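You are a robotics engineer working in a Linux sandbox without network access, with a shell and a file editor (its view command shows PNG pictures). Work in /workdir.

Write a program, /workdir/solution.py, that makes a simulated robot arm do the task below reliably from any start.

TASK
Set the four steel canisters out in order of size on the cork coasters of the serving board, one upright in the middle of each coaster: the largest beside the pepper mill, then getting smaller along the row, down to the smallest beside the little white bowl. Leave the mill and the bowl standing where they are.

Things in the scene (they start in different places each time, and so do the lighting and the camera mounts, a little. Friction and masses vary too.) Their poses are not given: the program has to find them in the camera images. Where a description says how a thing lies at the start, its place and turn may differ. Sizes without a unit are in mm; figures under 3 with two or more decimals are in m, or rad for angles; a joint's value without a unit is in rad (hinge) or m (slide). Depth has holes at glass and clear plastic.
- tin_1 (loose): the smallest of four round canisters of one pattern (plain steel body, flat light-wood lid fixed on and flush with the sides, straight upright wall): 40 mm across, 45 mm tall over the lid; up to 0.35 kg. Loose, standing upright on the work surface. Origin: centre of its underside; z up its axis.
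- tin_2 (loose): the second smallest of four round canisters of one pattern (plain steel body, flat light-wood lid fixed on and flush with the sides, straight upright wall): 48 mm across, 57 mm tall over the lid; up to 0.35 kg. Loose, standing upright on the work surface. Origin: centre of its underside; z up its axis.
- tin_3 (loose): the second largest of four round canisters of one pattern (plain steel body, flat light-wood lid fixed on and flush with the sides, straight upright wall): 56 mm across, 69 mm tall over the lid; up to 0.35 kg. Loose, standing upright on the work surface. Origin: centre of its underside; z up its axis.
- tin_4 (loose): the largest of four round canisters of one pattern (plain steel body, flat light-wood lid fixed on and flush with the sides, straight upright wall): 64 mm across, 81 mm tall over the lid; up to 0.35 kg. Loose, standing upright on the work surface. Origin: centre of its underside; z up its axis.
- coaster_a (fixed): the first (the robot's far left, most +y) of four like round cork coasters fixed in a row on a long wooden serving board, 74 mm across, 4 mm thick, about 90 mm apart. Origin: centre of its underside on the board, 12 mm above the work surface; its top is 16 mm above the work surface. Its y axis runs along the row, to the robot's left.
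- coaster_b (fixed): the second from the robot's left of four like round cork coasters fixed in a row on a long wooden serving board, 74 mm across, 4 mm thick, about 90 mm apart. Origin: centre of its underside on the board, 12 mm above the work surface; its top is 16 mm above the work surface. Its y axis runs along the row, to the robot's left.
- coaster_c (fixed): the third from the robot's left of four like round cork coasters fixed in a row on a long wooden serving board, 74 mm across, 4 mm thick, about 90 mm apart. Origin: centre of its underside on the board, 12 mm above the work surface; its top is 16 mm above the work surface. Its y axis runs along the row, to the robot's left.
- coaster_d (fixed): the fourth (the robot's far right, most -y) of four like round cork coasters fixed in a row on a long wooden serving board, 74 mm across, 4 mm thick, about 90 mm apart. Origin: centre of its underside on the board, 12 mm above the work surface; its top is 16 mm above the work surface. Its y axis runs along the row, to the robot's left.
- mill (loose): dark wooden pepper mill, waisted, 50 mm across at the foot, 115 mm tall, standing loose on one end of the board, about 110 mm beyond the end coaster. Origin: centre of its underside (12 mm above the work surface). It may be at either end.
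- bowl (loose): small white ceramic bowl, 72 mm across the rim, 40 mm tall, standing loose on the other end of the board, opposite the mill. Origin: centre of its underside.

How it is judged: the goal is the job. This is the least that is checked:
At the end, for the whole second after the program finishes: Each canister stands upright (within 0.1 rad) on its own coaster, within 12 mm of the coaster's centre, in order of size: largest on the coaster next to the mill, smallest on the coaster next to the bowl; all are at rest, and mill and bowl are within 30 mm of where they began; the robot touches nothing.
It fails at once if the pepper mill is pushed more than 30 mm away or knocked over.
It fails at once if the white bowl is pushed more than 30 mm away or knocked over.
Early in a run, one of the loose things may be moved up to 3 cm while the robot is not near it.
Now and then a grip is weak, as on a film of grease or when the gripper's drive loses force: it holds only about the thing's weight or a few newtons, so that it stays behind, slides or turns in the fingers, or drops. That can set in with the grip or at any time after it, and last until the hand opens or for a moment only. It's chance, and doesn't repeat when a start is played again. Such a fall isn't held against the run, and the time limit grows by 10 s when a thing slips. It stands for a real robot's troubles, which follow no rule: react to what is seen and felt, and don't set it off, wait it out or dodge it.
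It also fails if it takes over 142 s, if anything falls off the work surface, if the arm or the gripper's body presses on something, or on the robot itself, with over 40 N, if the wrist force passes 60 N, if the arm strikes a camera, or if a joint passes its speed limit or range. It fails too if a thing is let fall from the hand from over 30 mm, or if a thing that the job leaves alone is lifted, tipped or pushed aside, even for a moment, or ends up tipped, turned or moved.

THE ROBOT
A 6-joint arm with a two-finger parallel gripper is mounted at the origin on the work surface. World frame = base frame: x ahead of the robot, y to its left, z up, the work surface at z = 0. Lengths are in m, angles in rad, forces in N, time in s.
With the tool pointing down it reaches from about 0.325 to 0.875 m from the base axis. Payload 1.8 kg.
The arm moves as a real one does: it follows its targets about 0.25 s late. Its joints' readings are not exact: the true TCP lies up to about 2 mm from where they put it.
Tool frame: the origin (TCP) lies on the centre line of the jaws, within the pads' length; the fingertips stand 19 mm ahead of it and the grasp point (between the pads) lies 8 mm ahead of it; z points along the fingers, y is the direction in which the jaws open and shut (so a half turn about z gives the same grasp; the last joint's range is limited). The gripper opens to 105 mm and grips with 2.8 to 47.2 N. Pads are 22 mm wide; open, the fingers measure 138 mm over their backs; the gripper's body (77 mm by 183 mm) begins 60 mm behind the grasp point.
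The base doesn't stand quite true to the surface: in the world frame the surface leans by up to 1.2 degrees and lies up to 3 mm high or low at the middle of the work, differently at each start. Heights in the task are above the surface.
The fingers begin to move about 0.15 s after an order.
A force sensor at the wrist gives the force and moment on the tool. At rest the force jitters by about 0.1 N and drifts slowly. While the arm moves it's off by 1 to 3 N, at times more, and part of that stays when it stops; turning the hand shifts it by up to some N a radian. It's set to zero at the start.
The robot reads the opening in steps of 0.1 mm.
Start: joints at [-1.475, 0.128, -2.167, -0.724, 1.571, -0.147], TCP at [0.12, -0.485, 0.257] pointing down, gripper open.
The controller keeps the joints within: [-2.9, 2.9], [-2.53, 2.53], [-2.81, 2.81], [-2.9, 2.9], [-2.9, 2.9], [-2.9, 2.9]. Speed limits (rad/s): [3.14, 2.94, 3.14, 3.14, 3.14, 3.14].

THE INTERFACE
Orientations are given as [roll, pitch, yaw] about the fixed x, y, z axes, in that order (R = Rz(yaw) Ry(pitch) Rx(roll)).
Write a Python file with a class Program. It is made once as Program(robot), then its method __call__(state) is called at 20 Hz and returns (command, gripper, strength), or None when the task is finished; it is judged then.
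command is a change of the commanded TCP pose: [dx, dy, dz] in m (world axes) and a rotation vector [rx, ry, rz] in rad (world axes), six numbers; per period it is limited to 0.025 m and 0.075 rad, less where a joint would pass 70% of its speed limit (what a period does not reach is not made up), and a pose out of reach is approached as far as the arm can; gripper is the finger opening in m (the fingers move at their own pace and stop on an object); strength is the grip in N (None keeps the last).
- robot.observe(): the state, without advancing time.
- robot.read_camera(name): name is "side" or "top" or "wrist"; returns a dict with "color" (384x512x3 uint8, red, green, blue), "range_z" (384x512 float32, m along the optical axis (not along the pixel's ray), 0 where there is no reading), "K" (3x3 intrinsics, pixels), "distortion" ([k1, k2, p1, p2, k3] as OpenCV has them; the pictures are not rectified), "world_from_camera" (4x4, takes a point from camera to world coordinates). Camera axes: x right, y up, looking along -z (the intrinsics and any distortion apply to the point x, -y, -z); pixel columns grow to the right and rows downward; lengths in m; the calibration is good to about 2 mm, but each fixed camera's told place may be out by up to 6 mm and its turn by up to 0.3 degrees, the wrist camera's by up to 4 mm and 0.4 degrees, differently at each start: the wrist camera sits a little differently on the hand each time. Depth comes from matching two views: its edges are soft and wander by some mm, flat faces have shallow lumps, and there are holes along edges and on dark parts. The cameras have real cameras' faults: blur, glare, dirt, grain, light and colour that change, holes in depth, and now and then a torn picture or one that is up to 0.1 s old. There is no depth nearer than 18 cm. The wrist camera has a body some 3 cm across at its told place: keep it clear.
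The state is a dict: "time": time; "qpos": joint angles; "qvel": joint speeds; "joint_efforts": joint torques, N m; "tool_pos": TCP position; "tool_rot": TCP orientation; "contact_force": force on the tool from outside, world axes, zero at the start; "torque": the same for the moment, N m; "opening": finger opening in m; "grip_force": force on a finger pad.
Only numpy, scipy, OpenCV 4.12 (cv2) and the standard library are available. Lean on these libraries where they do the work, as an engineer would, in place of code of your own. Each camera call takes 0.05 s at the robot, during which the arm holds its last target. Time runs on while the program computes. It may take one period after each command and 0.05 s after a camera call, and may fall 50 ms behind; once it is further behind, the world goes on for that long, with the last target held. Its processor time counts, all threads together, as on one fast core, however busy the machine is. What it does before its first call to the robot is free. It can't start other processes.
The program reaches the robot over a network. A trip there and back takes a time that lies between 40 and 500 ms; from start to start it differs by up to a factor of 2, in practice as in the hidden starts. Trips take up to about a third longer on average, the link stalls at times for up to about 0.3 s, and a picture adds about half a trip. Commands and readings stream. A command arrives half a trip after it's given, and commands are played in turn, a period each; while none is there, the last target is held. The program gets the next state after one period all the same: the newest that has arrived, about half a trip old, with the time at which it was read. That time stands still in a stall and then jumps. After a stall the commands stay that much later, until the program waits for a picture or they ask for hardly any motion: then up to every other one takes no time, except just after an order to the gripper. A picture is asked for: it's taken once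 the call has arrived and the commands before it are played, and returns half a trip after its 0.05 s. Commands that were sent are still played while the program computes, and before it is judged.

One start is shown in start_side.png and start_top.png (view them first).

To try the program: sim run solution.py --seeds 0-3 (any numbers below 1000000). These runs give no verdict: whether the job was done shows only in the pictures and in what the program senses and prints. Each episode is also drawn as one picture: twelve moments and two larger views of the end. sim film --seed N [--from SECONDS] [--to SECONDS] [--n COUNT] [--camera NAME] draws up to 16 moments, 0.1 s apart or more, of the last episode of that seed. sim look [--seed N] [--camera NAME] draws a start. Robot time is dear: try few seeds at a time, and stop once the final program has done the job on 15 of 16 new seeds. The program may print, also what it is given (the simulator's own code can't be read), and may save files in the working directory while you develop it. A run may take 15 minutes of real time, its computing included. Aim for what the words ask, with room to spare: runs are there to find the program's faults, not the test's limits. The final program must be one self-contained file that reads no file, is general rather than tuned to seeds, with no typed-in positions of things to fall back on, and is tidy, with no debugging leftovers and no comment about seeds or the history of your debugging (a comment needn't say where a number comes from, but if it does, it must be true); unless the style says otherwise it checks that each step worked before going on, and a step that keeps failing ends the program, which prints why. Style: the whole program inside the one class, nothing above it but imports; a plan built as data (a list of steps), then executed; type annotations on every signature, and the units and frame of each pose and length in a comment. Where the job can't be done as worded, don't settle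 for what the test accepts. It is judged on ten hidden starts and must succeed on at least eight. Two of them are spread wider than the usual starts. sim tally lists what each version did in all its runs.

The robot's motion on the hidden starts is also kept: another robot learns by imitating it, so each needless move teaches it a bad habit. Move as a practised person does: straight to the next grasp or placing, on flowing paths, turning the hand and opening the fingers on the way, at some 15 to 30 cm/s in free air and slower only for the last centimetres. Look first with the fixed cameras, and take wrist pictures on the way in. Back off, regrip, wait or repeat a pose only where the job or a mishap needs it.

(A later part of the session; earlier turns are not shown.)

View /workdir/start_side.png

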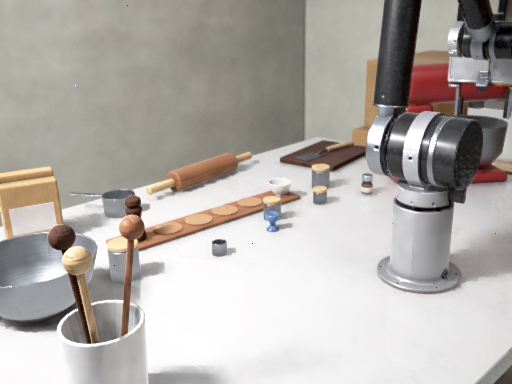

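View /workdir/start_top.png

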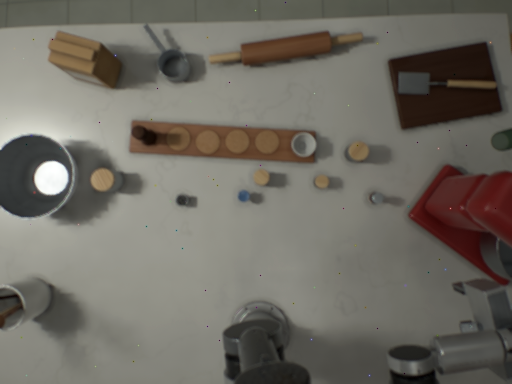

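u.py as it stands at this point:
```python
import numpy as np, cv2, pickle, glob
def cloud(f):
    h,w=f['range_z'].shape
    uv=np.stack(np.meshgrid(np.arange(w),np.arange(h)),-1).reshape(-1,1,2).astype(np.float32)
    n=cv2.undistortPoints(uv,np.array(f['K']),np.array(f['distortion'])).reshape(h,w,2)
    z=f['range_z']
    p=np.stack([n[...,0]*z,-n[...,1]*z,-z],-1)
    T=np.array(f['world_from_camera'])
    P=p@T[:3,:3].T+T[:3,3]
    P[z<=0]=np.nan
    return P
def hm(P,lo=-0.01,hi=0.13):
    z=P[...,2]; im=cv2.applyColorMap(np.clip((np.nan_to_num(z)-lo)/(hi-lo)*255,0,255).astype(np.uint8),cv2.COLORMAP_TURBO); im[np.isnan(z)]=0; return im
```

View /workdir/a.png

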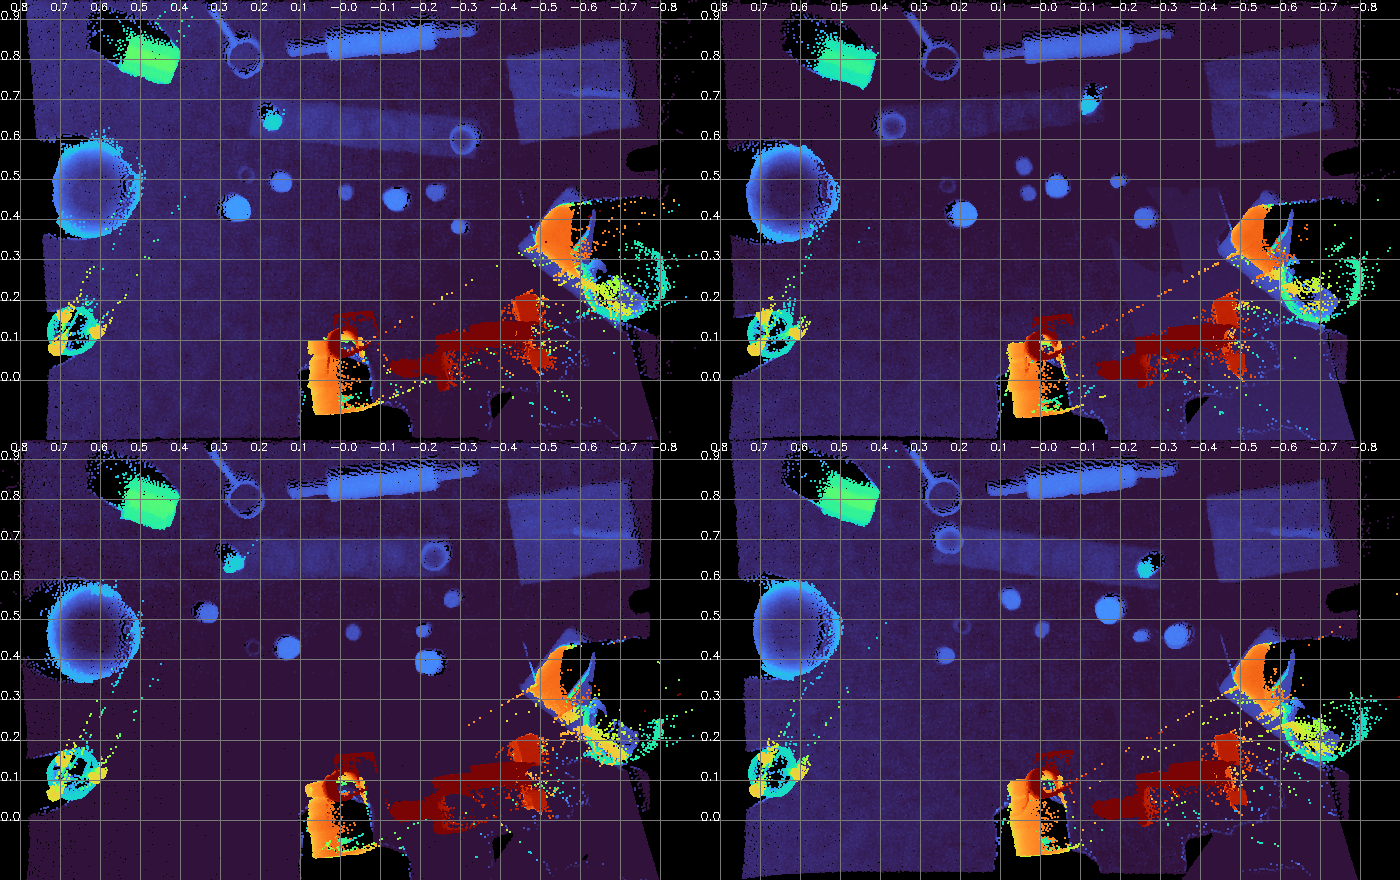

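```bash
cd /workdir; cat > probe1.py <<'E'
import numpy as np, pickle, time
from scipy.spatial.transform import Rotation as R
class Program:
    def __init__(s, robot):
        s.r=robot; s.g=s.run(); s.log=[]; s.pics=[]; s.op=0.105
    def __call__(s, st):
        s.st=st
        c=next(s.g,None)
        if c is None:
            pickle.dump(dict(log=s.log,pics=s.pics),open('/workdir/data/p1_%d.pkl'%time.time_ns(),'wb')); return None
        s.log.append((st,s.p.copy(),s.yaw,s.op))
        return c,s.op,20
    def pic(s,c,tag):
        f=s.r.read_camera(c); s.pics.append((c,tag,f,s.r.observe(),s.st))
    def go(s,p,yaw,T,pics=()):
        p0=s.p.copy(); y0=s.yaw; n=int(T*20)
        for i in range(1,n+1):
            u=i/n; u=u*u*(3-2*u)
            q=p0+(np.array(p)-p0)*u; y=y0+(yaw-y0)*u
            c=np.r_[q-s.p,0,0,y-s.yaw]; s.p=q; s.yaw=y
            yield c
            if i in pics: s.pic('wrist','mov')
    def wait(s,n):
        for i in range(n): yield np.zeros(6)
    def run(s):
        s.p=np.array(s.st['tool_pos']); s.yaw=s.st['tool_rot'][2]
        s.pic('top','start')
        yield from s.go([0.28,-0.27,0.25],-1.57,1.5)
        yield from s.go([0.47,-0.15,0.16],-1.57,1.5,(15,30))
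        yield from s.wait(15); s.pic('wrist','a'); s.pic('top','a');s.pic('side','a')
        s.op=0.06
        yield from s.wait(20); s.pic('wrist','b')
        yield from s.go([0.47,0.15,0.16],-1.57,1.5,(15,))
        yield from s.wait(15); s.pic('wrist','c')
        s.op=0.09
        yield from s.go([0.55,0.05,0.19],0,2)
        yield from s.wait(15); s.pic('wrist','d');s.pic('side','d')
        yield from s.go([0.63,0.0,0.18],-1.57,2)
        yield from s.wait(15); s.pic('wrist','e');s.pic('top','e')
E
sim run probe1.py --seeds 2,4,5 || sim run probe1.py --seeds 2-4; ls pics data
```

```text
seed 2: ran (15.36 s)
  peaks (forces smoothed over 0.04 s; joint_speed as a share of its limit): {'wrist_N': 0.94, 'joint_speed': 0.42}
seed 4: ran (15.56 s)
  peaks (forces smoothed over 0.04 s; joint_speed as a share of its limit): {'wrist_N': 0.96, 'joint_speed': 0.42}
seed 5: ran (15.39 s)
  peaks (forces smoothed over 0.04 s; joint_speed as a share of its limit): {'wrist_N': 0.96, 'joint_speed': 0.42}
seed 2 drawn, picture: /workdir/pics/film_9_2.png
seed 4 drawn, picture: /workdir/pics/film_9_4.png
seed 5 drawn, picture: /workdir/pics/film_9_5.png
3 run
data:
p0_1799215525484332037.pkl
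p0_1799215525493401814.pkl
p0_1799215526258224561.pkl
p0_1799215526277538775.pkl
p0_1799215528663449991.pkl
p0_1799215528742649078.pkl
p1_1799215672073885446.pkl
p1_1799215672087549776.pkl
p1_1799215672119732289.pkl

pics:
film_9_2.png
film_9_4.png
film_9_5.png
look_1.png
look_2.png
```

```bash
cd /workdir; cat > v3.py <<'E'
from u import *
np.set_printoptions(precision=4,suppress=True,linewidth=200)
fs=sorted(glob.glob('data/p1*'))
for j,fn in enumerate(fs):
    d=pickle.load(open(fn,'rb'))
    w=[p for p in d['pics'] if p[0]=='wrist']
    ims=[p[2]['color'][...,::-1] for p in w]; hs=[hm(cloud(p[2]),-0.015,0.09) for p in w]
    sel=[0,2,3,5,6,7]
    cv2.imwrite('w%d.png'%j,np.vstack([np.hstack([ims[i] for i in sel[:3]]),np.hstack([hs[i] for i in sel[:3]]),np.hstack([ims[i] for i in sel[3:]]),np.hstack([hs[i] for i in sel[3:]])]))
d=pickle.load(open(fs[0],'rb'))
for st,p,y,op in d['log'][25:135:2]: print('%.3f'%st['time'],p,st['tool_pos'],st['tool_rot'],'%.3f %.4f'%(op,st['opening']),st['contact_force'].round(2))
from scipy.spatial.transform import Rotation as R
for c,t,f,st,s0 in d['pics']:
    if c=='wrist':
        Rt=R.from_euler('xyz',st['tool_rot']).as_matrix(); print(t,s0['time'],st['time'],Rt.T@(f['world_from_camera'][:3,3]-st['tool_pos']),list(f.keys()))
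E
python3 v3.py
```

View /workdir/w0.png

View /workdir/w1.png

View /workdir/pics/film_9_2.png

```text
1.342 [ 0.2722 -0.2804  0.2503] [ 0.2326 -0.3373  0.2551] [-3.1405 -0.003  -1.5001] 0.105 0.1050 [-0.22  0.78 -0.61]
1.442 [ 0.278  -0.2727  0.2501] [ 0.2463 -0.319   0.2547] [-3.1399 -0.0037 -1.5198] 0.105 0.1050 [ 1.04 -0.43 -0.13]
1.542 [ 0.28 -0.27  0.25] [ 0.2582 -0.303   0.2542] [-3.1394 -0.004  -1.5369] 0.105 0.1050 [ 1.21 -0.01 -0.64]
1.642 [ 0.2824 -0.2685  0.2489] [ 0.2677 -0.2899  0.2538] [-3.1392 -0.0039 -1.5504] 0.105 0.1050 [ 1.02  1.14 -0.51]
1.742 [ 0.2892 -0.2642  0.2456] [ 0.2743 -0.2806  0.2534] [-3.1392 -0.0037 -1.5594] 0.105 0.1050 [0.34 0.29 0.55]
1.842 [ 0.2998 -0.2575  0.2406] [ 0.2781 -0.2749  0.2525] [-3.1399 -0.0024 -1.5653] 0.105 0.1050 [ 0.63  0.15 -0.73]
1.942 [ 0.3133 -0.249   0.2342] [ 0.2821 -0.2711  0.2527] [-3.1373 -0.0062 -1.5694] 0.105 0.1050 [0.19 0.06 0.07]
1.983 [ 0.3293 -0.2389  0.2267] [ 0.2844 -0.2695  0.2525] [-3.1358 -0.0081 -1.5705] 0.105 0.1050 [-0.01 -0.31  0.9 ]
2.142 [ 0.3469 -0.2278  0.2183] [ 0.2977 -0.2607  0.2455] [-3.1368 -0.0061 -1.5717] 0.105 0.1050 [-0.31  0.3   0.27]
2.242 [ 0.3655 -0.216   0.2095] [ 0.3079 -0.2537  0.2389] [-3.1399 -0.002  -1.5711] 0.105 0.1050 [-0.39  0.22 -0.04]
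2.333 [ 0.3845 -0.204   0.2005] [ 0.3193 -0.2465  0.2333] [-3.1401 -0.0017 -1.5717] 0.105 0.1050 [-0.5  -0.55  0.08]
2.600 [ 0.4031 -0.1922  0.1917] [ 0.3568 -0.2168  0.2084] [ 3.1322  0.0083 -1.5687] 0.105 0.1050 [1.67 0.46 0.36]
2.708 [ 0.4207 -0.1811  0.1833] [ 0.3679 -0.2104  0.2038] [ 3.1329  0.0072 -1.5695] 0.105 0.1050 [0.38 0.28 0.05]
2.808 [ 0.4367 -0.171   0.1758] [ 0.3814 -0.2043  0.2013] [ 3.1398  0.0014 -1.5718] 0.105 0.1050 [ 0.82 -0.04  0.82]
2.908 [ 0.4502 -0.1625  0.1694] [ 0.3968 -0.195   0.1945] [ 3.14    0.0011 -1.5719] 0.105 0.1050 [ 0.65 -0.61  0.06]
3.008 [ 0.4608 -0.1558  0.1644] [ 0.4128 -0.1846  0.1861] [ 3.1382  0.0022 -1.5713] 0.105 0.1050 [ 0.98 -1.04  0.1 ]
3.108 [ 0.4676 -0.1515  0.1611] [ 0.4281 -0.1746  0.1781] [ 3.1367  0.003  -1.5706] 0.105 0.1050 [ 0.61 -0.38  0.41]
3.208 [ 0.47 -0.15  0.16] [ 0.4417 -0.1657  0.1712] [ 3.1359  0.0033 -1.5699] 0.105 0.1050 [ 1.26 -0.49  1.34]
3.442 [ 0.47 -0.15  0.16] [ 0.463  -0.1532  0.1621] [ 3.1378  0.0019 -1.5689] 0.105 0.1050 [ 0.17 -0.02 -0.07]
3.542 [ 0.47 -0.15  0.16] [ 0.4668 -0.1515  0.1613] [ 3.1396  0.0011 -1.5693] 0.105 0.1050 [ 0.72 -0.08 -0.27]
3.642 [ 0.47 -0.15  0.16] [ 0.4686 -0.151   0.1614] [ 3.1413  0.0001 -1.57  ] 0.105 0.1050 [ 0.39  0.11 -0.24]
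3.683 [ 0.47 -0.15  0.16] [ 0.469  -0.1509  0.1615] [-3.1414 -0.0001 -1.5702] 0.105 0.1050 [ 0.54  0.17 -0.08]
3.842 [ 0.47 -0.15  0.16] [ 0.4697 -0.1508  0.1614] [-3.1409 -0.0004 -1.5705] 0.105 0.1050 [ 0.28 -0.28 -0.2 ]
3.933 [ 0.47 -0.15  0.16] [ 0.4699 -0.1507  0.1612] [-3.1411 -0.0003 -1.5704] 0.105 0.1050 [ 0.27 -0.27 -0.01]
4.042 [ 0.47 -0.15  0.16] [ 0.4699 -0.1506  0.1611] [-3.1414 -0.0001 -1.5703] 0.105 0.1050 [ 0.46 -0.21  0.21]
4.133 [ 0.47 -0.15  0.16] [ 0.47   -0.1506  0.161 ] [-3.1415 -0.     -1.5702] 0.060 0.1050 [ 0.24 -0.01 -0.07]
4.608 [ 0.47 -0.15  0.16] [ 0.47   -0.1505  0.1609] [-3.1416 -0.     -1.5701] 0.060 0.1050 [ 0.34 -0.11 -0.03]
4.708 [ 0.47 -0.15  0.16] [ 0.47   -0.1505  0.1609] [ 3.1416 -0.     -1.5701] 0.060 0.1048 [ 0.37 -0.14  0.07]
4.800 [ 0.47 -0.15  0.16] [ 0.47   -0.1505  0.1609] [ 3.1415  0.0001 -1.5701] 0.060 0.0932 [ 0.33 -0.11 -0.11]
4.908 [ 0.47 -0.15  0.16] [ 0.47   -0.1505  0.1609] [ 3.1416 -0.     -1.5701] 0.060 0.0734 [ 0.29 -0.19 -0.07]
5.008 [ 0.47 -0.15  0.16] [ 0.47   -0.1505  0.1609] [-3.1415 -0.     -1.57  ] 0.060 0.0618 [ 0.36 -0.22  0.12]
5.108 [ 0.47 -0.15  0.16] [ 0.47   -0.1505  0.1609] [-3.1416 -0.     -1.5701] 0.060 0.0602 [ 0.37 -0.14  0.05]
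5.208 [ 0.47 -0.15  0.16] [ 0.47   -0.1505  0.1609] [-3.1416  0.     -1.57  ] 0.060 0.0600 [ 0.32 -0.12  0.05]
5.308 [ 0.47 -0.15  0.16] [ 0.4701 -0.1505  0.1609] [-3.1415 -0.     -1.5701] 0.060 0.0600 [ 0.46 -0.25 -0.09]
5.408 [ 0.47 -0.15  0.16] [ 0.4701 -0.1505  0.1609] [-3.1416  0.     -1.5701] 0.060 0.0600 [ 0.48 -0.1   0.03]
5.508 [ 0.47  -0.149  0.16 ] [ 0.47   -0.1505  0.1609] [-3.1416  0.     -1.5701] 0.060 0.0600 [ 0.44 -0.16  0.03]
5.725 [ 0.47   -0.1416  0.16  ] [ 0.47   -0.1505  0.1609] [ 3.1416  0.     -1.5701] 0.060 0.0600 [ 0.38 -0.08 -0.13]
5.825 [ 0.47   -0.1278  0.16  ] [ 0.4701 -0.1505  0.1609] [-3.1416 -0.     -1.5703] 0.060 0.0600 [ 0.2  -0.64  0.25]
5.917 [ 0.47   -0.1086  0.16  ] [ 0.4706 -0.1489  0.1609] [-3.1413 -0.0002 -1.5713] 0.060 0.0600 [-0.14 -0.34 -0.04]
6.025 [ 0.47   -0.0852  0.16  ] [ 0.4732 -0.143   0.1617] [-3.1376 -0.0019 -1.572 ] 0.060 0.0600 [ 0.88 -1.23  0.32]
6.125 [ 0.47   -0.0586  0.16  ] [ 0.4725 -0.1304  0.1596] [ 3.1411  0.0003 -1.5722] 0.060 0.0600 [ 0.45  0.12 -0.58]
6.225 [ 0.47   -0.0298  0.16  ] [ 0.4717 -0.1125  0.159 ] [ 3.1391  0.001  -1.5718] 0.060 0.0600 [-0.04 -0.29 -0.36]
6.317 [0.47 0.   0.16] [ 0.4721 -0.093   0.1597] [ 3.1405  0.0004 -1.5717] 0.060 0.0600 [-0.57  0.21 -0.79]
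6.550 [0.47   0.0298 0.16  ] [ 0.4727 -0.0326  0.16  ] [ 3.141   0.0002 -1.5697] 0.060 0.0600 [ 0.68  0.4  -0.9 ]
6.650 [0.47   0.0586 0.16  ] [ 0.4722 -0.0138  0.16  ] [ 3.1409  0.0001 -1.5669] 0.060 0.0600 [1.54 0.76 0.56]
6.750 [0.47   0.0852 0.16  ] [0.4721 0.0022 0.16  ] [ 3.1409  0.0001 -1.5705] 0.060 0.0600 [ 0.73 -2.26  0.11]
6.842 [0.47   0.1086 0.16  ] [0.4716 0.0223 0.16  ] [ 3.1408  0.0001 -1.5719] 0.060 0.0600 [ 1.25 -0.64 -1.39]
6.950 [0.47   0.1278 0.16  ] [0.4695 0.0498 0.16  ] [ 3.141   0.     -1.5714] 0.060 0.0600 [ 0.4   0.5  -2.15]
7.050 [0.47   0.1416 0.16  ] [0.4699 0.0753 0.1624] [-3.135   0.0001 -1.5703] 0.060 0.0600 [0.8  0.43 0.22]
7.150 [0.47  0.149 0.16 ] [0.4704 0.0987 0.1635] [-3.1316  0.0005 -1.5691] 0.060 0.0600 [-0.89  0.46  0.38]
7.242 [0.47 0.15 0.16] [0.47   0.1171 0.1632] [-3.1324  0.0009 -1.5683] 0.060 0.0600 [0.54 0.05 0.35]
7.350 [0.47 0.15 0.16] [0.4696 0.1336 0.1629] [-3.1334  0.001  -1.5673] 0.060 0.0600 [0.46 0.52 0.41]
7.450 [0.47 0.15 0.16] [0.4695 0.1427 0.1622] [-3.1364  0.0008 -1.5673] 0.060 0.0600 [ 0.45 -0.14  0.01]
7.542 [0.47 0.15 0.16] [0.4697 0.1465 0.1617] [-3.1383  0.0005 -1.5683] 0.060 0.0600 [0.18 0.   0.13]
7.650 [0.47 0.15 0.16] [0.4699 0.1482 0.1614] [-3.1396  0.0004 -1.5698] 0.060 0.0600 [ 0.53 -0.01 -0.15]
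mov 2.3333 2.5083 [ 0.0804  0.036  -0.1434] ['color', 'range_z', 'K', 'distortion', 'world_from_camera']
mov 3.25 3.3917 [ 0.0745  0.0304 -0.1371] ['color', 'range_z', 'K', 'distortion', 'world_from_camera']
a 4.1333 4.2833 [ 0.0706  0.0233 -0.1345] ['color', 'range_z', 'K', 'distortion', 'world_from_camera']
b 5.5083 5.625 [ 0.0706  0.0233 -0.1345] ['color', 'range_z', 'K', 'distortion', 'world_from_camera']
mov 6.375 6.5 [ 0.0931  0.0235 -0.1345] ['color', 'range_z', 'K', 'distortion', 'world_from_camera']
c 8.0 8.1167 [ 0.0706  0.0233 -0.1346] ['color', 'range_z', 'K', 'distortion', 'world_from_camera']
d 10.8667 10.975 [ 0.0706  0.0232 -0.1345] ['color', 'range_z', 'K', 'distortion', 'world_from_camera']
e 13.85 13.9583 [ 0.0705  0.0233 -0.1345] ['color', 'range_z', 'K', 'distortion', 'world_from_camera']
```

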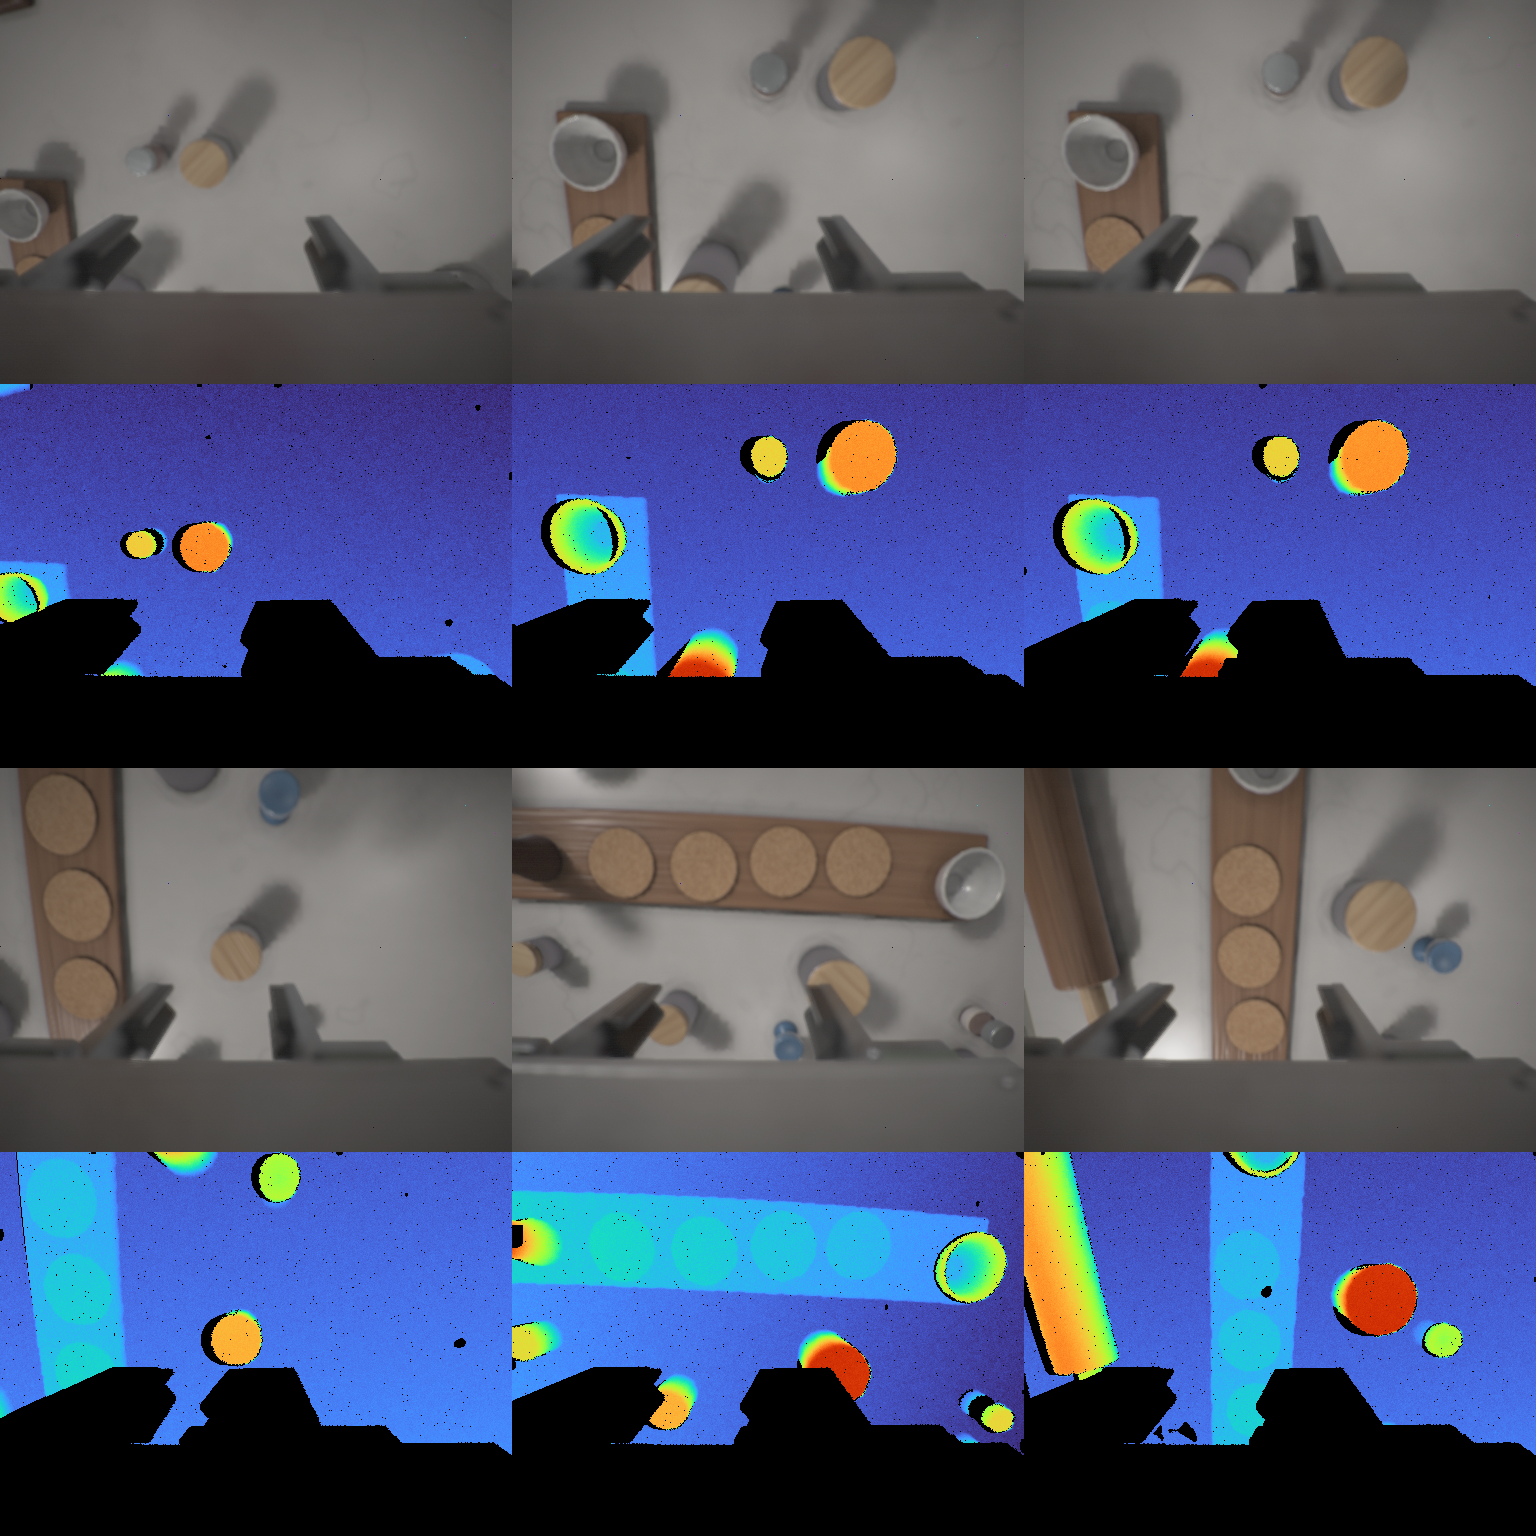

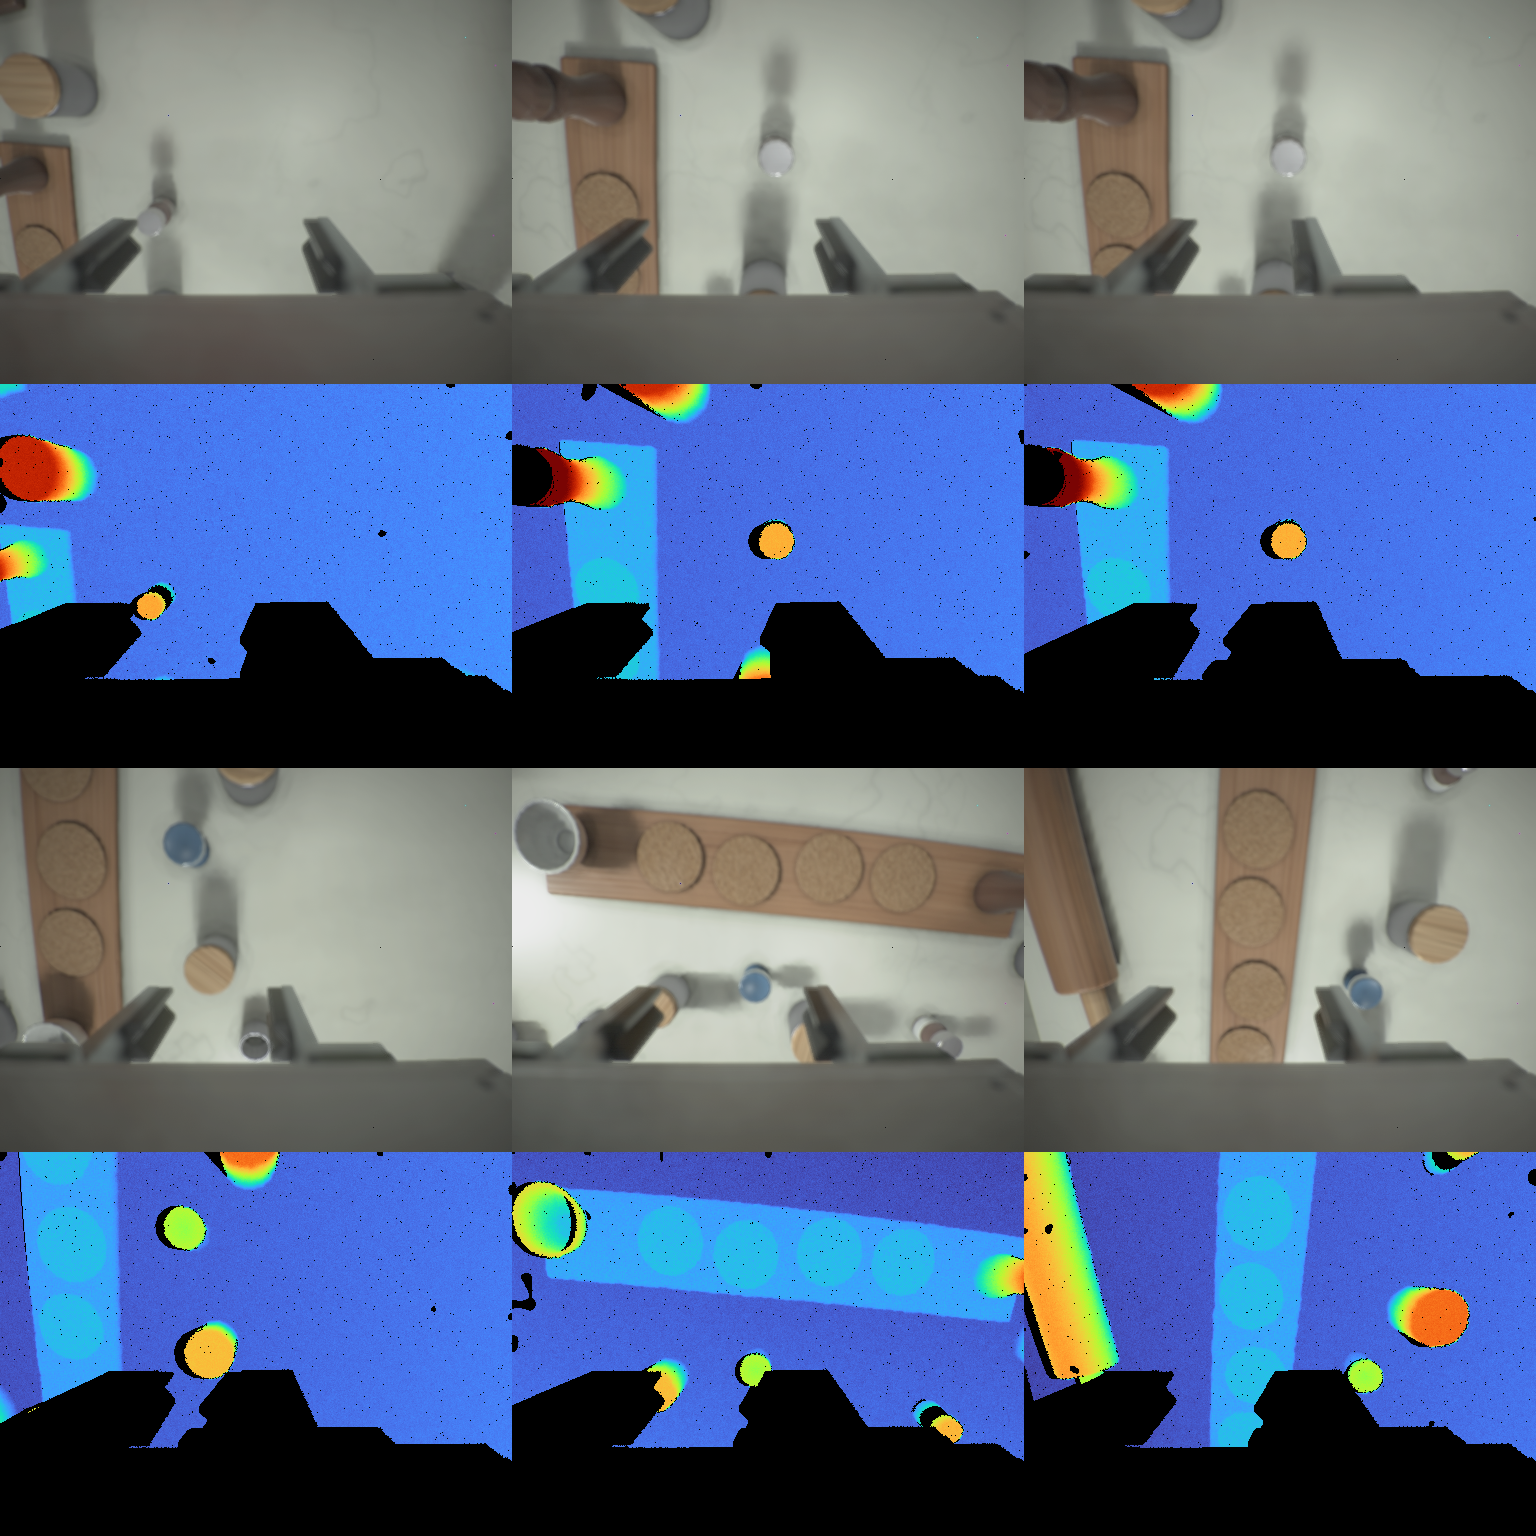

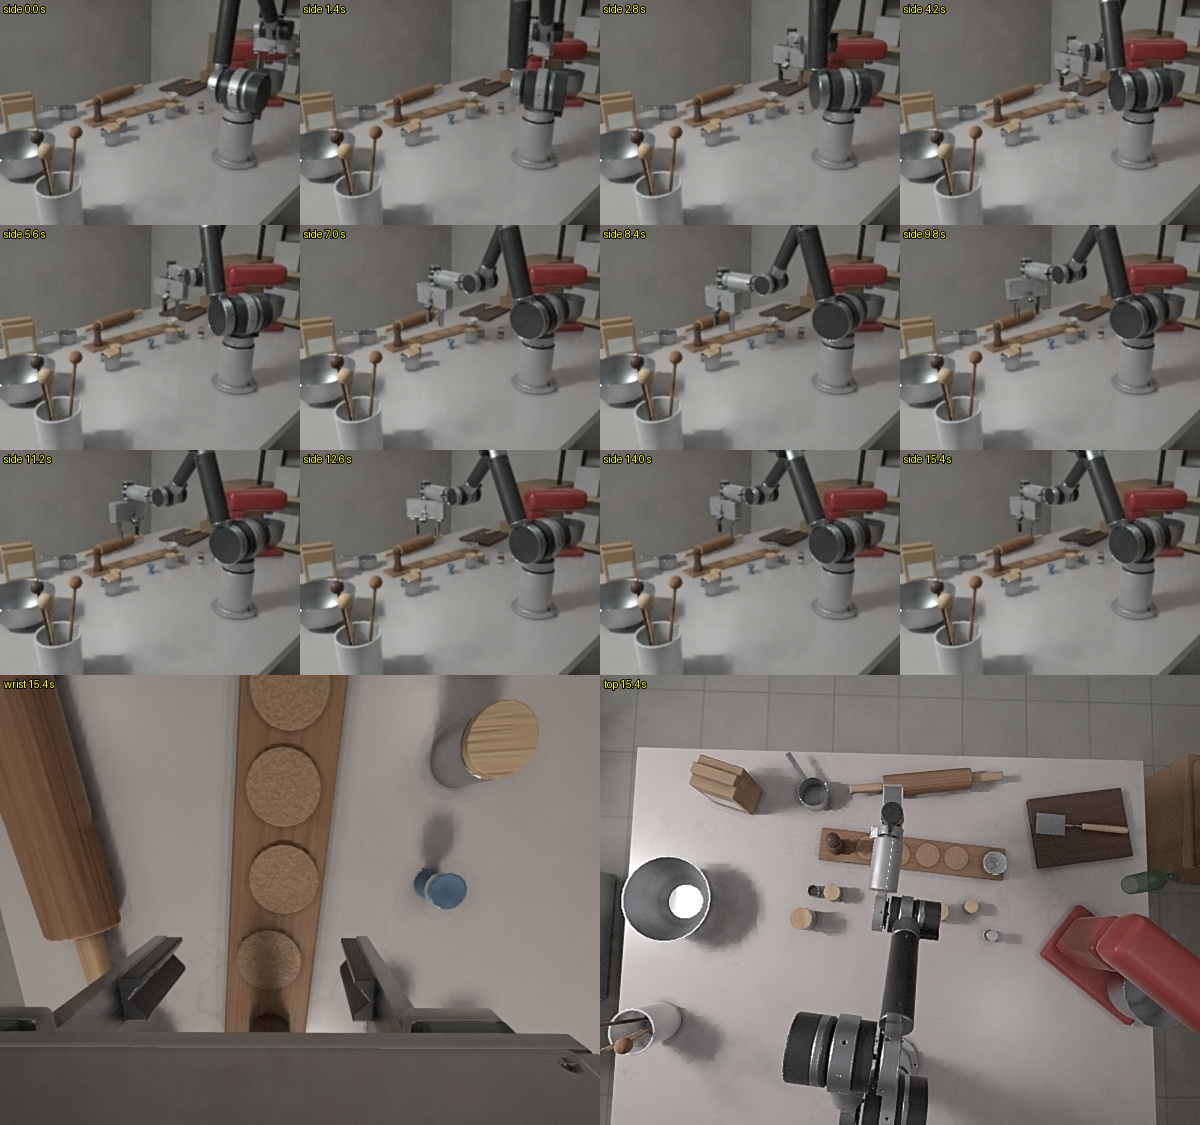

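```bash
cd /workdir; cat > proto.py <<'E'
from u import *
import time
from scipy import ndimage
np.set_printoptions(precision=1,suppress=True,linewidth=200)
def plane(P):
    q=P[::6,::6].reshape(-1,3); q=q[np.isfinite(q[:,0])]; q=q[(np.abs(q[:,2])<0.03)&(np.hypot(q[:,0]-.5,q[:,1])<0.55)]
    A=np.c_[q[:,:2],np.ones(len(q))]; k=np.ones(len(q),bool)
    for t in (0.008,0.005,0.003,0.003,0.003):
        c=np.linalg.lstsq(A[k],q[k,2],rcond=None)[0]; k=np.abs(A@c-q[:,2])<t
    return c
def ortho(f,pl,c,h,half,step):
    n=int(round(half/step)); o=np.array(c)-n*step
    M=np.array([[step,0,o[0]],[0,step,o[1]],[pl[0]*step,pl[1]*step,pl@[*o,1]+h]])
    T=f['world_from_camera']; M[:,2]-=T[:3,3]
    H=np.diag([1,-1,-1])@T[:3,:3].T@M
    return cv2.initUndistortRectifyMap(f['K'],np.array(f['distortion']),np.linalg.inv(H),np.eye(3),(2*n+1,2*n+1),cv2.CV_32FC1),o
def peak(S):
    j,i=np.unravel_index(np.argmax(S[1:-1,1:-1]),S[1:-1,1:-1].shape); j+=1;i+=1
    d=lambda a,b,c:0.5*(a-c)/min(a-2*b+c,-1e-9)
    return np.array([i+np.clip(d(*S[j,i-1:i+2]),-1,1),j+np.clip(d(*S[j-1:j+2,i]),-1,1)]),S[j,i]
def fit(f,pl,Hh,c,h,r,reach,mode,step=0.001):
    (mx,my),o=ortho(f,pl,c,h,r+reach+0.006,step)
    col=cv2.remap(f['color'],mx,my,cv2.INTER_LINEAR,borderMode=cv2.BORDER_REPLICATE).astype(np.float32)
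    L=np.log(col+8)
    if mode=='col': F=L
    elif mode=='chr': F=np.dstack([L[...,0]-L[...,2],L[...,0]-L[...,1],0.25*L[...,1]])*3
    else:
        hh=cv2.remap(Hh.astype(np.float32),mx,my,cv2.INTER_NEAREST); v=np.isfinite(hh).astype(np.float32)
        lo,hi=(h-0.006,h+0.002) if h<0.02 else (h-0.012,h)
        hh=np.clip(np.nan_to_num(hh),lo,hi)-lo
        w=cv2.GaussianBlur(v,(0,0),1.5)
        F=(cv2.GaussianBlur(hh*v,(0,0),1.5)/np.maximum(w,1e-3)/(hi-lo))[...,None]
    F=cv2.GaussianBlur(F,(0,0),1.0).reshape(F.shape)
    gy,gx=np.gradient(F,axis=(0,1))
    n=int(round((r+0.005)/step)); y,x=np.mgrid[-n:n+1,-n:n+1]*step; rr=np.hypot(x,y)+1e-9; ring=np.exp(-0.5*((rr-r)/0.0012)**2); ring/=ring.sum()
    if mode=='dep':
        ok=w>0.3
        G=np.dstack([gx[...,0]*ok,gy[...,0]*ok]); G=G/np.sqrt(np.linalg.norm(G,axis=2,keepdims=True)+0.02)
        K=-np.dstack([x/rr*ring,y/rr*ring])
    else:
        a=(gx*gx-gy*gy).sum(2); b=(2*gx*gy).sum(2); m=(gx*gx+gy*gy).sum(2)
        G=np.dstack([a,b])/((m+0.01**2)**0.75)[...,None]
        K=np.dstack([(x*x-y*y)/rr**2*ring,2*x*y/rr**2*ring])
    S=cv2.matchTemplate(G.astype(np.float32),K.astype(np.float32),cv2.TM_CCORR)
    p,s=peak(S)
    return o+(p+n)*step,s
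D=[.04,.048,.056,.064];HT=[.045,.057,.069,.081]
def blobs(f,P,Hh):
    m=np.nan_to_num(Hh)>0.028
    m=cv2.morphologyEx(m.astype(np.uint8),cv2.MORPH_CLOSE,np.ones((3,3)))
    n,lab,st,_=cv2.connectedComponentsWithStats(m); out=[]
    for i in range(1,n):
        if not 30<st[i,4]<1200: continue
        k=(lab==i)&np.isfinite(Hh); h=Hh[k]; top=np.percentile(h,75); t=np.abs(h-top)<0.008
        xy=P[k][t][:,:2]; c=xy.mean(0); col=np.median(f['color'][k][t],0)
        out.append((c,np.median(h[t]),4*np.sqrt(np.linalg.eigvalsh(np.cov(xy.T))),col))
    return out
if __name__=='__main__':
  for fn in sorted(glob.glob('data/p1*')):
    d=pickle.load(open(fn,'rb')); print(fn)
    f=d['pics'][0][2]; P=cloud(f); pl=plane(P); Hh=P[...,2]-P[...,:2]@pl[:2]-pl[2]
    B=blobs(f,P,Hh); things=[]
    for c,h,dd,col in B:
        if 0.3<c[0]<0.78 and abs(c[1])<0.45: print('  blob',c*1e3,'%.1f'%(h*1e3),dd*1e3,col)
        for k in range(4):
            if abs(h-HT[k])<0.006 and abs(dd[0]-D[k])<0.007 and col[0]>1.2*col[2] and c[0]<0.62: things.append(('tin%d'%k,c,HT[k],D[k]/2))
    mill=[b for b in B if 0.1<b[1]<0.14 and 0.55<b[0][0]<0.75 and abs(b[0][1])<0.45][0][0]; bowl=[b for b in B if b[2][0]>0.06 and b[1]<0.06 and 0.55<b[0][0]<0.75][0][0]
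    u=(bowl-mill)/np.linalg.norm(bowl-mill)
    for k in range(4): things.append(('co%d'%k,(mill+bowl)/2+u*0.09*(k-1.5),0.016,0.037))
    W=[]
    for c,t,g,st,s0 in d['pics']:
        if c=='wrist':
            Q=cloud(g); p2=plane(Q); W.append((t,g,p2,Q[...,2]-Q[...,:2]@p2[:2]-p2[2]))
    print('plane',pl*1e3,[(w[0],(w[2]*1e3).round(1)) for w in W])
    for nm,c,h,r in things:
        t0=time.process_time()
        res={m:fit(f,pl,Hh,c,h,r,0.02,m) for m in ('col','chr','dep')}
        ref=res['col'][0]
        print(nm,ref*1e3,'guess',(c-ref)*1e3,*['%s %s %.2f'%(m,(p-ref)*1e3,s) for m,(p,s) in res.items()],'t %.3f'%(time.process_time()-t0))
        for t,g,p2,H2 in W:
            T=g['world_from_camera']; q=T[:3,:3].T@(np.r_[ref,h]-T[:3,3]); uu=255+267*q[0]/-q[2]; vv=191-270*q[1]/-q[2]
            if not(25<uu<487 and 25<vv<215): continue
            print('     ',t.ljust(4),*['%s %s %.2f'%(m,(p-ref)*1e3,s) for m in ('col','chr','dep') for p,s in [fit(g,p2,H2,ref,h,r,0.03,m)]])
E
python3 proto.py
```

```text
data/p1_1799215672073885446.pkl
  blob [770.2 216.8] 38.6 [21.  72.2] [151.5 157.  183.5]
  blob [647.3 277.6] 121.2 [34.8 35.7] [82. 67. 60.]
  blob [ 628.8 -195.7] 39.5 [80.  85.8] [176. 184. 190.]
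  blob [541.2 304.4] 44.0 [36.4 42.2] [227. 217. 187.]
  blob [514.2 -43.5] 80.2 [53.7 60.4] [198. 175. 145.]
  blob [465.7 142.7] 55.7 [38.9 45.7] [204. 180. 150.]
  blob [ 445.2 -255.8] 55.7 [30.  31.1] [161. 177. 192.]
  blob [428.7   2.2] 39.5 [29.6 32.6] [ 92. 131. 176.]
  blob [ 347.2 -239.2] 67.1 [48.8 53.1] [186. 169. 142.]
plane [-1.3 18.1 -2.2] [('mov', array([ 2.1, 19.9, -2. ])), ('mov', array([ 1.1, 20.5, -2.6])), ('a', array([ 0.8, 20.8, -2.5])), ('b', array([ 0.9, 21. , -2.5])), ('mov', array([ 0.3, 20.9, -2.5])), ('c', array([-1.3, 21. , -2.6])), ('d', array([-0.6, 21.4, -2.6])), ('e', array([-0.3, 21. , -2.7]))]
tin0 [541.1 305.8] guess [ 0.1 -1.4] col [0. 0.] 0.15 chr [-0.1 -1.9] 0.30 dep [ 0.  -1.8] 0.30 t 0.009
co0 [642.8 189.8] guess [  0.6 -14. ] col [0. 0.] 0.24 chr [-0.3  0.4] 0.17 dep [ 1.3 -0.9] 0.14 t 0.008
      d    col [4.4 0.2] 0.26 chr [4.3 0.1] 0.24 dep [ 3.8 -0.6] 0.24
co1 [637.5  97.3] guess [  2.3 -11.4] col [0. 0.] 0.26 chr [-0.4 -0.1] 0.19 dep [-4.1 -1.4] 0.11 t 0.008
      c    col [-0.9 -0.6] 0.30 chr [-0.7 -0.8] 0.21 dep [-1.9 -1. ] 0.25
      d    col [4.8 0.4] 0.28 chr [4.7 0.5] 0.20 dep [ 4.5 -0.2] 0.25
co2 [642.4   8.5] guess [ -6.1 -12.6] col [0. 0.] 0.26 chr [ 0.4 -0.1] 0.19 dep [ 0.7 -0.2] 0.17 t 0.008
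      c    col [-0.7 -0.2] 0.31 chr [-0.2 -0.3] 0.22 dep [-1.4 -0.6] 0.24
      d    col [5.  0.9] 0.29 chr [5.  0.9] 0.20 dep [4.8 0.4] 0.24
      e    col [ 0.3 -1.1] 0.28 chr [ 0.3 -1.1] 0.19 dep [-0.2 -1.4] 0.24
co3 [642.9 -76. ] guess [-10.1 -17.9] col [0. 0.] 0.25 chr [0.8 0.2] 0.22 dep [ 1.2 -7. ] 0.11 t 0.008
      mov  col [ 0.7 -1.5] 0.26 chr [ 0.9 -1.6] 0.22 dep [-0.4 -2.5] 0.25
      d    col [5.7 0.9] 0.28 chr [6.4 0.8] 0.21 dep [5.4 0.7] 0.24
      e    col [ 0.9 -0.9] 0.28 chr [ 1.5 -1.2] 0.21 dep [ 0.5 -1. ] 0.23
data/p1_1799215672087549776.pkl
  blob [776.2 217.6] 38.3 [28.1 86.3] [93. 89. 82.]
  blob [677.9 254.2] 39.2 [83.2 84.4] [143. 136. 123.]
  blob [ 610.6 -238.8] 119.9 [32.  34.2] [60. 38. 29.]
  blob [ 538.  -341.3] 80.2 [54.3 56.9] [118.  93.  64.]
  blob [509.  44.] 39.1 [28.9 33.7] [73. 83. 91.]
  blob [489.8 154.7] 55.1 [42.4 45.8] [152. 123.  80.]
  blob [449.9 -25.2] 67.9 [47.2 53.7] [148. 120.  83.]
  blob [429.3 404.5] 43.9 [31.2 37. ] [181. 153. 114.]
  blob [ 435.7 -182.5] 57.3 [24.2 28.9] [145. 138. 135.]
plane [-12.   -1.9   2.5] [('mov', array([-7.4,  1.3,  3.6])), ('mov', array([-8.4,  2.2,  3.1])), ('a', array([-8.6,  2.4,  3. ])), ('b', array([-8.6,  2.1,  3. ])), ('mov', array([-9.1,  2.3,  2.8])), ('c', array([-10.9,   2.5,   2.3])), ('d', array([-14. ,   2.4,   4.4])), ('e', array([-9.9,  2.2,  2.1]))]
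tin1 [489.4 154.9] guess [ 0.4 -0.2] col [0. 0.] 0.19 chr [-0.7 -0.5] 0.33 dep [ 1.2 -0.1] 0.23 t 0.008
      c    col [ 2.1 -0.9] 0.26 chr [ 1.4 -1.5] 0.42 dep [ 2.5 -1.4] 0.26
co0 [ 631.2 -127. ] guess [-5.3  1. ] col [0. 0.] 0.12 chr [-1.8  0. ] 0.15 dep [-9.4 -6.6] 0.09 t 0.008
      mov  col [ 1.1 -2.7] 0.18 chr [ 1.  -4.5] 0.17 dep [-2.  -1.3] 0.16
      a    col [ 0.9 -3.7] 0.19 chr [ 1.1 -3.1] 0.16 dep [-2.2 -1.4] 0.16
      b    col [ 0.1 -1.3] 0.18 chr [ 0.  -1.8] 0.17 dep [-1.9 -1.5] 0.18
      mov  col [ 1.  -0.6] 0.17 chr [ 0.1 -0.6] 0.16 dep [-1.5 -1.3] 0.24
      d    col [ 0.6 -0.8] 0.14 chr [-0.1 -0.7] 0.14 dep [ 0.2 -1.5] 0.24
      e    col [-0.7 -1.2] 0.14 chr [-1.3 -1.5] 0.13 dep [-1.1 -1.8] 0.24
co1 [642.  -38.3] guess [-3.8  1.4] col [0. 0.] 0.12 chr [-3.4 -3.1] 0.15 dep [-5.9 -5.4] 0.13 t 0.008
      mov  col [-1.  -3.5] 0.18 chr [-1.5 -4. ] 0.19 dep [-2.4 -4.6] 0.18
      d    col [-1.3 -3.5] 0.15 chr [-0.7 -3.7] 0.14 dep [-0.8 -4.2] 0.25
      e    col [-2.1 -4.1] 0.16 chr [-1.9 -4.4] 0.15 dep [-2.3 -5.2] 0.25
co2 [629.3  53.8] guess [21.  -1.5] col [0. 0.] 0.10 chr [ 5.4 -0.5] 0.11 dep [ 5.1 -2.7] 0.16 t 0.008
      c    col [ 8.4 -1.3] 0.18 chr [ 8.1 -1.4] 0.18 dep [ 8.1 -2.4] 0.25
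      d    col [ 8.3 -1.9] 0.16 chr [ 8.5 -2.1] 0.14 dep [ 8.8 -2.9] 0.25
co3 [655.7 134.2] guess [6.8 7.2] col [0. 0.] 0.11 chr [-0.6  3.1] 0.13 dep [-5.   0.6] 0.13 t 0.008
      c    col [-2.8  3. ] 0.20 chr [-3.5  2.9] 0.18 dep [-3.3  2.3] 0.25
      d    col [-5.3  2.1] 0.18 chr [-2.8  2.7] 0.15 dep [-2.5  1.5] 0.24
data/p1_1799215672119732289.pkl
  blob [772.3 221.8] 38.5 [25.6 84.2] [94. 89. 82.]
  blob [644.5 165.4] 121.7 [32.9 35.7] [60. 43. 32.]
  blob [ 605.2 -311.4] 41.5 [79.7 87.9] [134. 132. 125.]
  blob [494.  145.4] 56.8 [42.5 44.7] [169. 137.  99.]
  blob [468.9 -12. ] 39.5 [28.5 31.7] [ 61.  86. 104.]
  blob [ 469.5 -235.7] 42.6 [34.4 40. ] [152.  125.   89.5]
  blob [ 451.7 -136.6] 68.2 [46.6 53.4] [157. 128.  91.]
  blob [428.3 255.4] 80.2 [55.9 60.5] [167. 134.  93.]
  blob [ 383.9 -292.3] 57.9 [27.2 31.6] [131.5 133.  130. ]
plane [ 5.4 14.5  2.2] [('mov', array([ 3.5, 16.5, -2.8])), ('mov', array([ 2.4, 17.4, -2.8])), ('a', array([ 2.2, 17.4, -2.7])), ('b', array([ 2.4, 17.7, -2.8])), ('mov', array([ 1.6, 17.8, -2.7])), ('c', array([-0.4, 17.9, -2.7])), ('d', array([ 3.1, 15.4, -3.7])), ('e', array([ 0.8, 18. , -2.5]))]
tin1 [495.5 148.4] guess [-1.6 -3.1] col [0. 0.] 0.17 chr [-0.5 -1.1] 0.33 dep [-2.2 -2.1] 0.23 t 0.008
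      c    col [ 4. 31.] 0.20 chr [ 3.4 30.6] 0.36 dep [ 3.8 30.2] 0.20
tin0 [ 470.3 -235.3] guess [-0.8 -0.3] col [0. 0.] 0.22 chr [-0.9 -1.8] 0.31 dep [-0.4  0.4] 0.24 t 0.006
      mov  col [-3.2  2.5] 0.21 chr [-5.   1.3] 0.37 dep [-4.   1.2] 0.30
      mov  col [-2.5  3.3] 0.24 chr [-3.   2.9] 0.40 dep [-3.1  2.2] 0.29
      a    col [-2.8  3. ] 0.25 chr [-3.3  2.8] 0.40 dep [-2.7  2.6] 0.29
      b    col [-2.7  3. ] 0.25 chr [-3.2  2.8] 0.41 dep [-2.6  2.6] 0.29
co0 [647.4  76. ] guess [-11.5 -14.4] col [0. 0.] 0.10 chr [-0.5 -0.9] 0.14 dep [ 0.4 -2.7] 0.14 t 0.009
      c    col [-5.8  5.2] 0.17 chr [-5.7  4.5] 0.15 dep [-6.4  4.4] 0.24
      d    col [-6.5  0.5] 0.15 chr [-6.4 -0.5] 0.12 dep [-6.7  0. ] 0.25
co1 [629.1 -15.9] guess [ -0.6 -12.2] col [0. 0.] 0.18 chr [-0.7 -0.2] 0.13 dep [-0.6  0.1] 0.17 t 0.008
      d    col [-6.1  0.3] 0.24 chr [-6.4  0.3] 0.17 dep [-6.2 -0.4] 0.27
      e    col [-5.2  4.6] 0.19 chr [-4.8  4.5] 0.15 dep [-5.2  4. ] 0.26
co2 [ 628.6 -106.4] guess [ -7.5 -11.4] col [0. 0.] 0.18 chr [7.1 7.1] 0.11 dep [-1.6 -2.6] 0.15 t 0.008
      mov  col [-5.1  4.1] 0.21 chr [-5.   4.2] 0.16 dep [-5.6  2.3] 0.25
      d    col [-6.4 -0.1] 0.23 chr [-6.5  0.1] 0.17 dep [-6.3 -0.7] 0.25
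      e    col [-5.3  4. ] 0.22 chr [-4.9  3.7] 0.16 dep [-5.3  3.3] 0.26
co3 [ 620.8 -194.7] guess [ -7.1 -12.8] col [0. 0.] 0.19 chr [-0.7 -0.4] 0.15 dep [ 3.5 -1.5] 0.15 t 0.008
      mov  col [-3.7  3.4] 0.21 chr [-2.3  3.1] 0.17 dep [-4.7  2.7] 0.21
      mov  col [-3.9  4. ] 0.23 chr [-3.7  4.1] 0.18 dep [-4.5  3.2] 0.25
      a    col [-4.1  3.8] 0.22 chr [-2.4  2.9] 0.17 dep [-4.4  3. ] 0.25
      b    col [-4.1  3.8] 0.22 chr [-3.9  4.2] 0.18 dep [-4.3  2.9] 0.25
      mov  col [-4.   6.6] 0.21 chr [-3.4  6.8] 0.17 dep [-4.7  3.7] 0.25
      d    col [-5.3  0.8] 0.22 chr [-5.3  1.1] 0.16 dep [-5.1  0.1] 0.25
```

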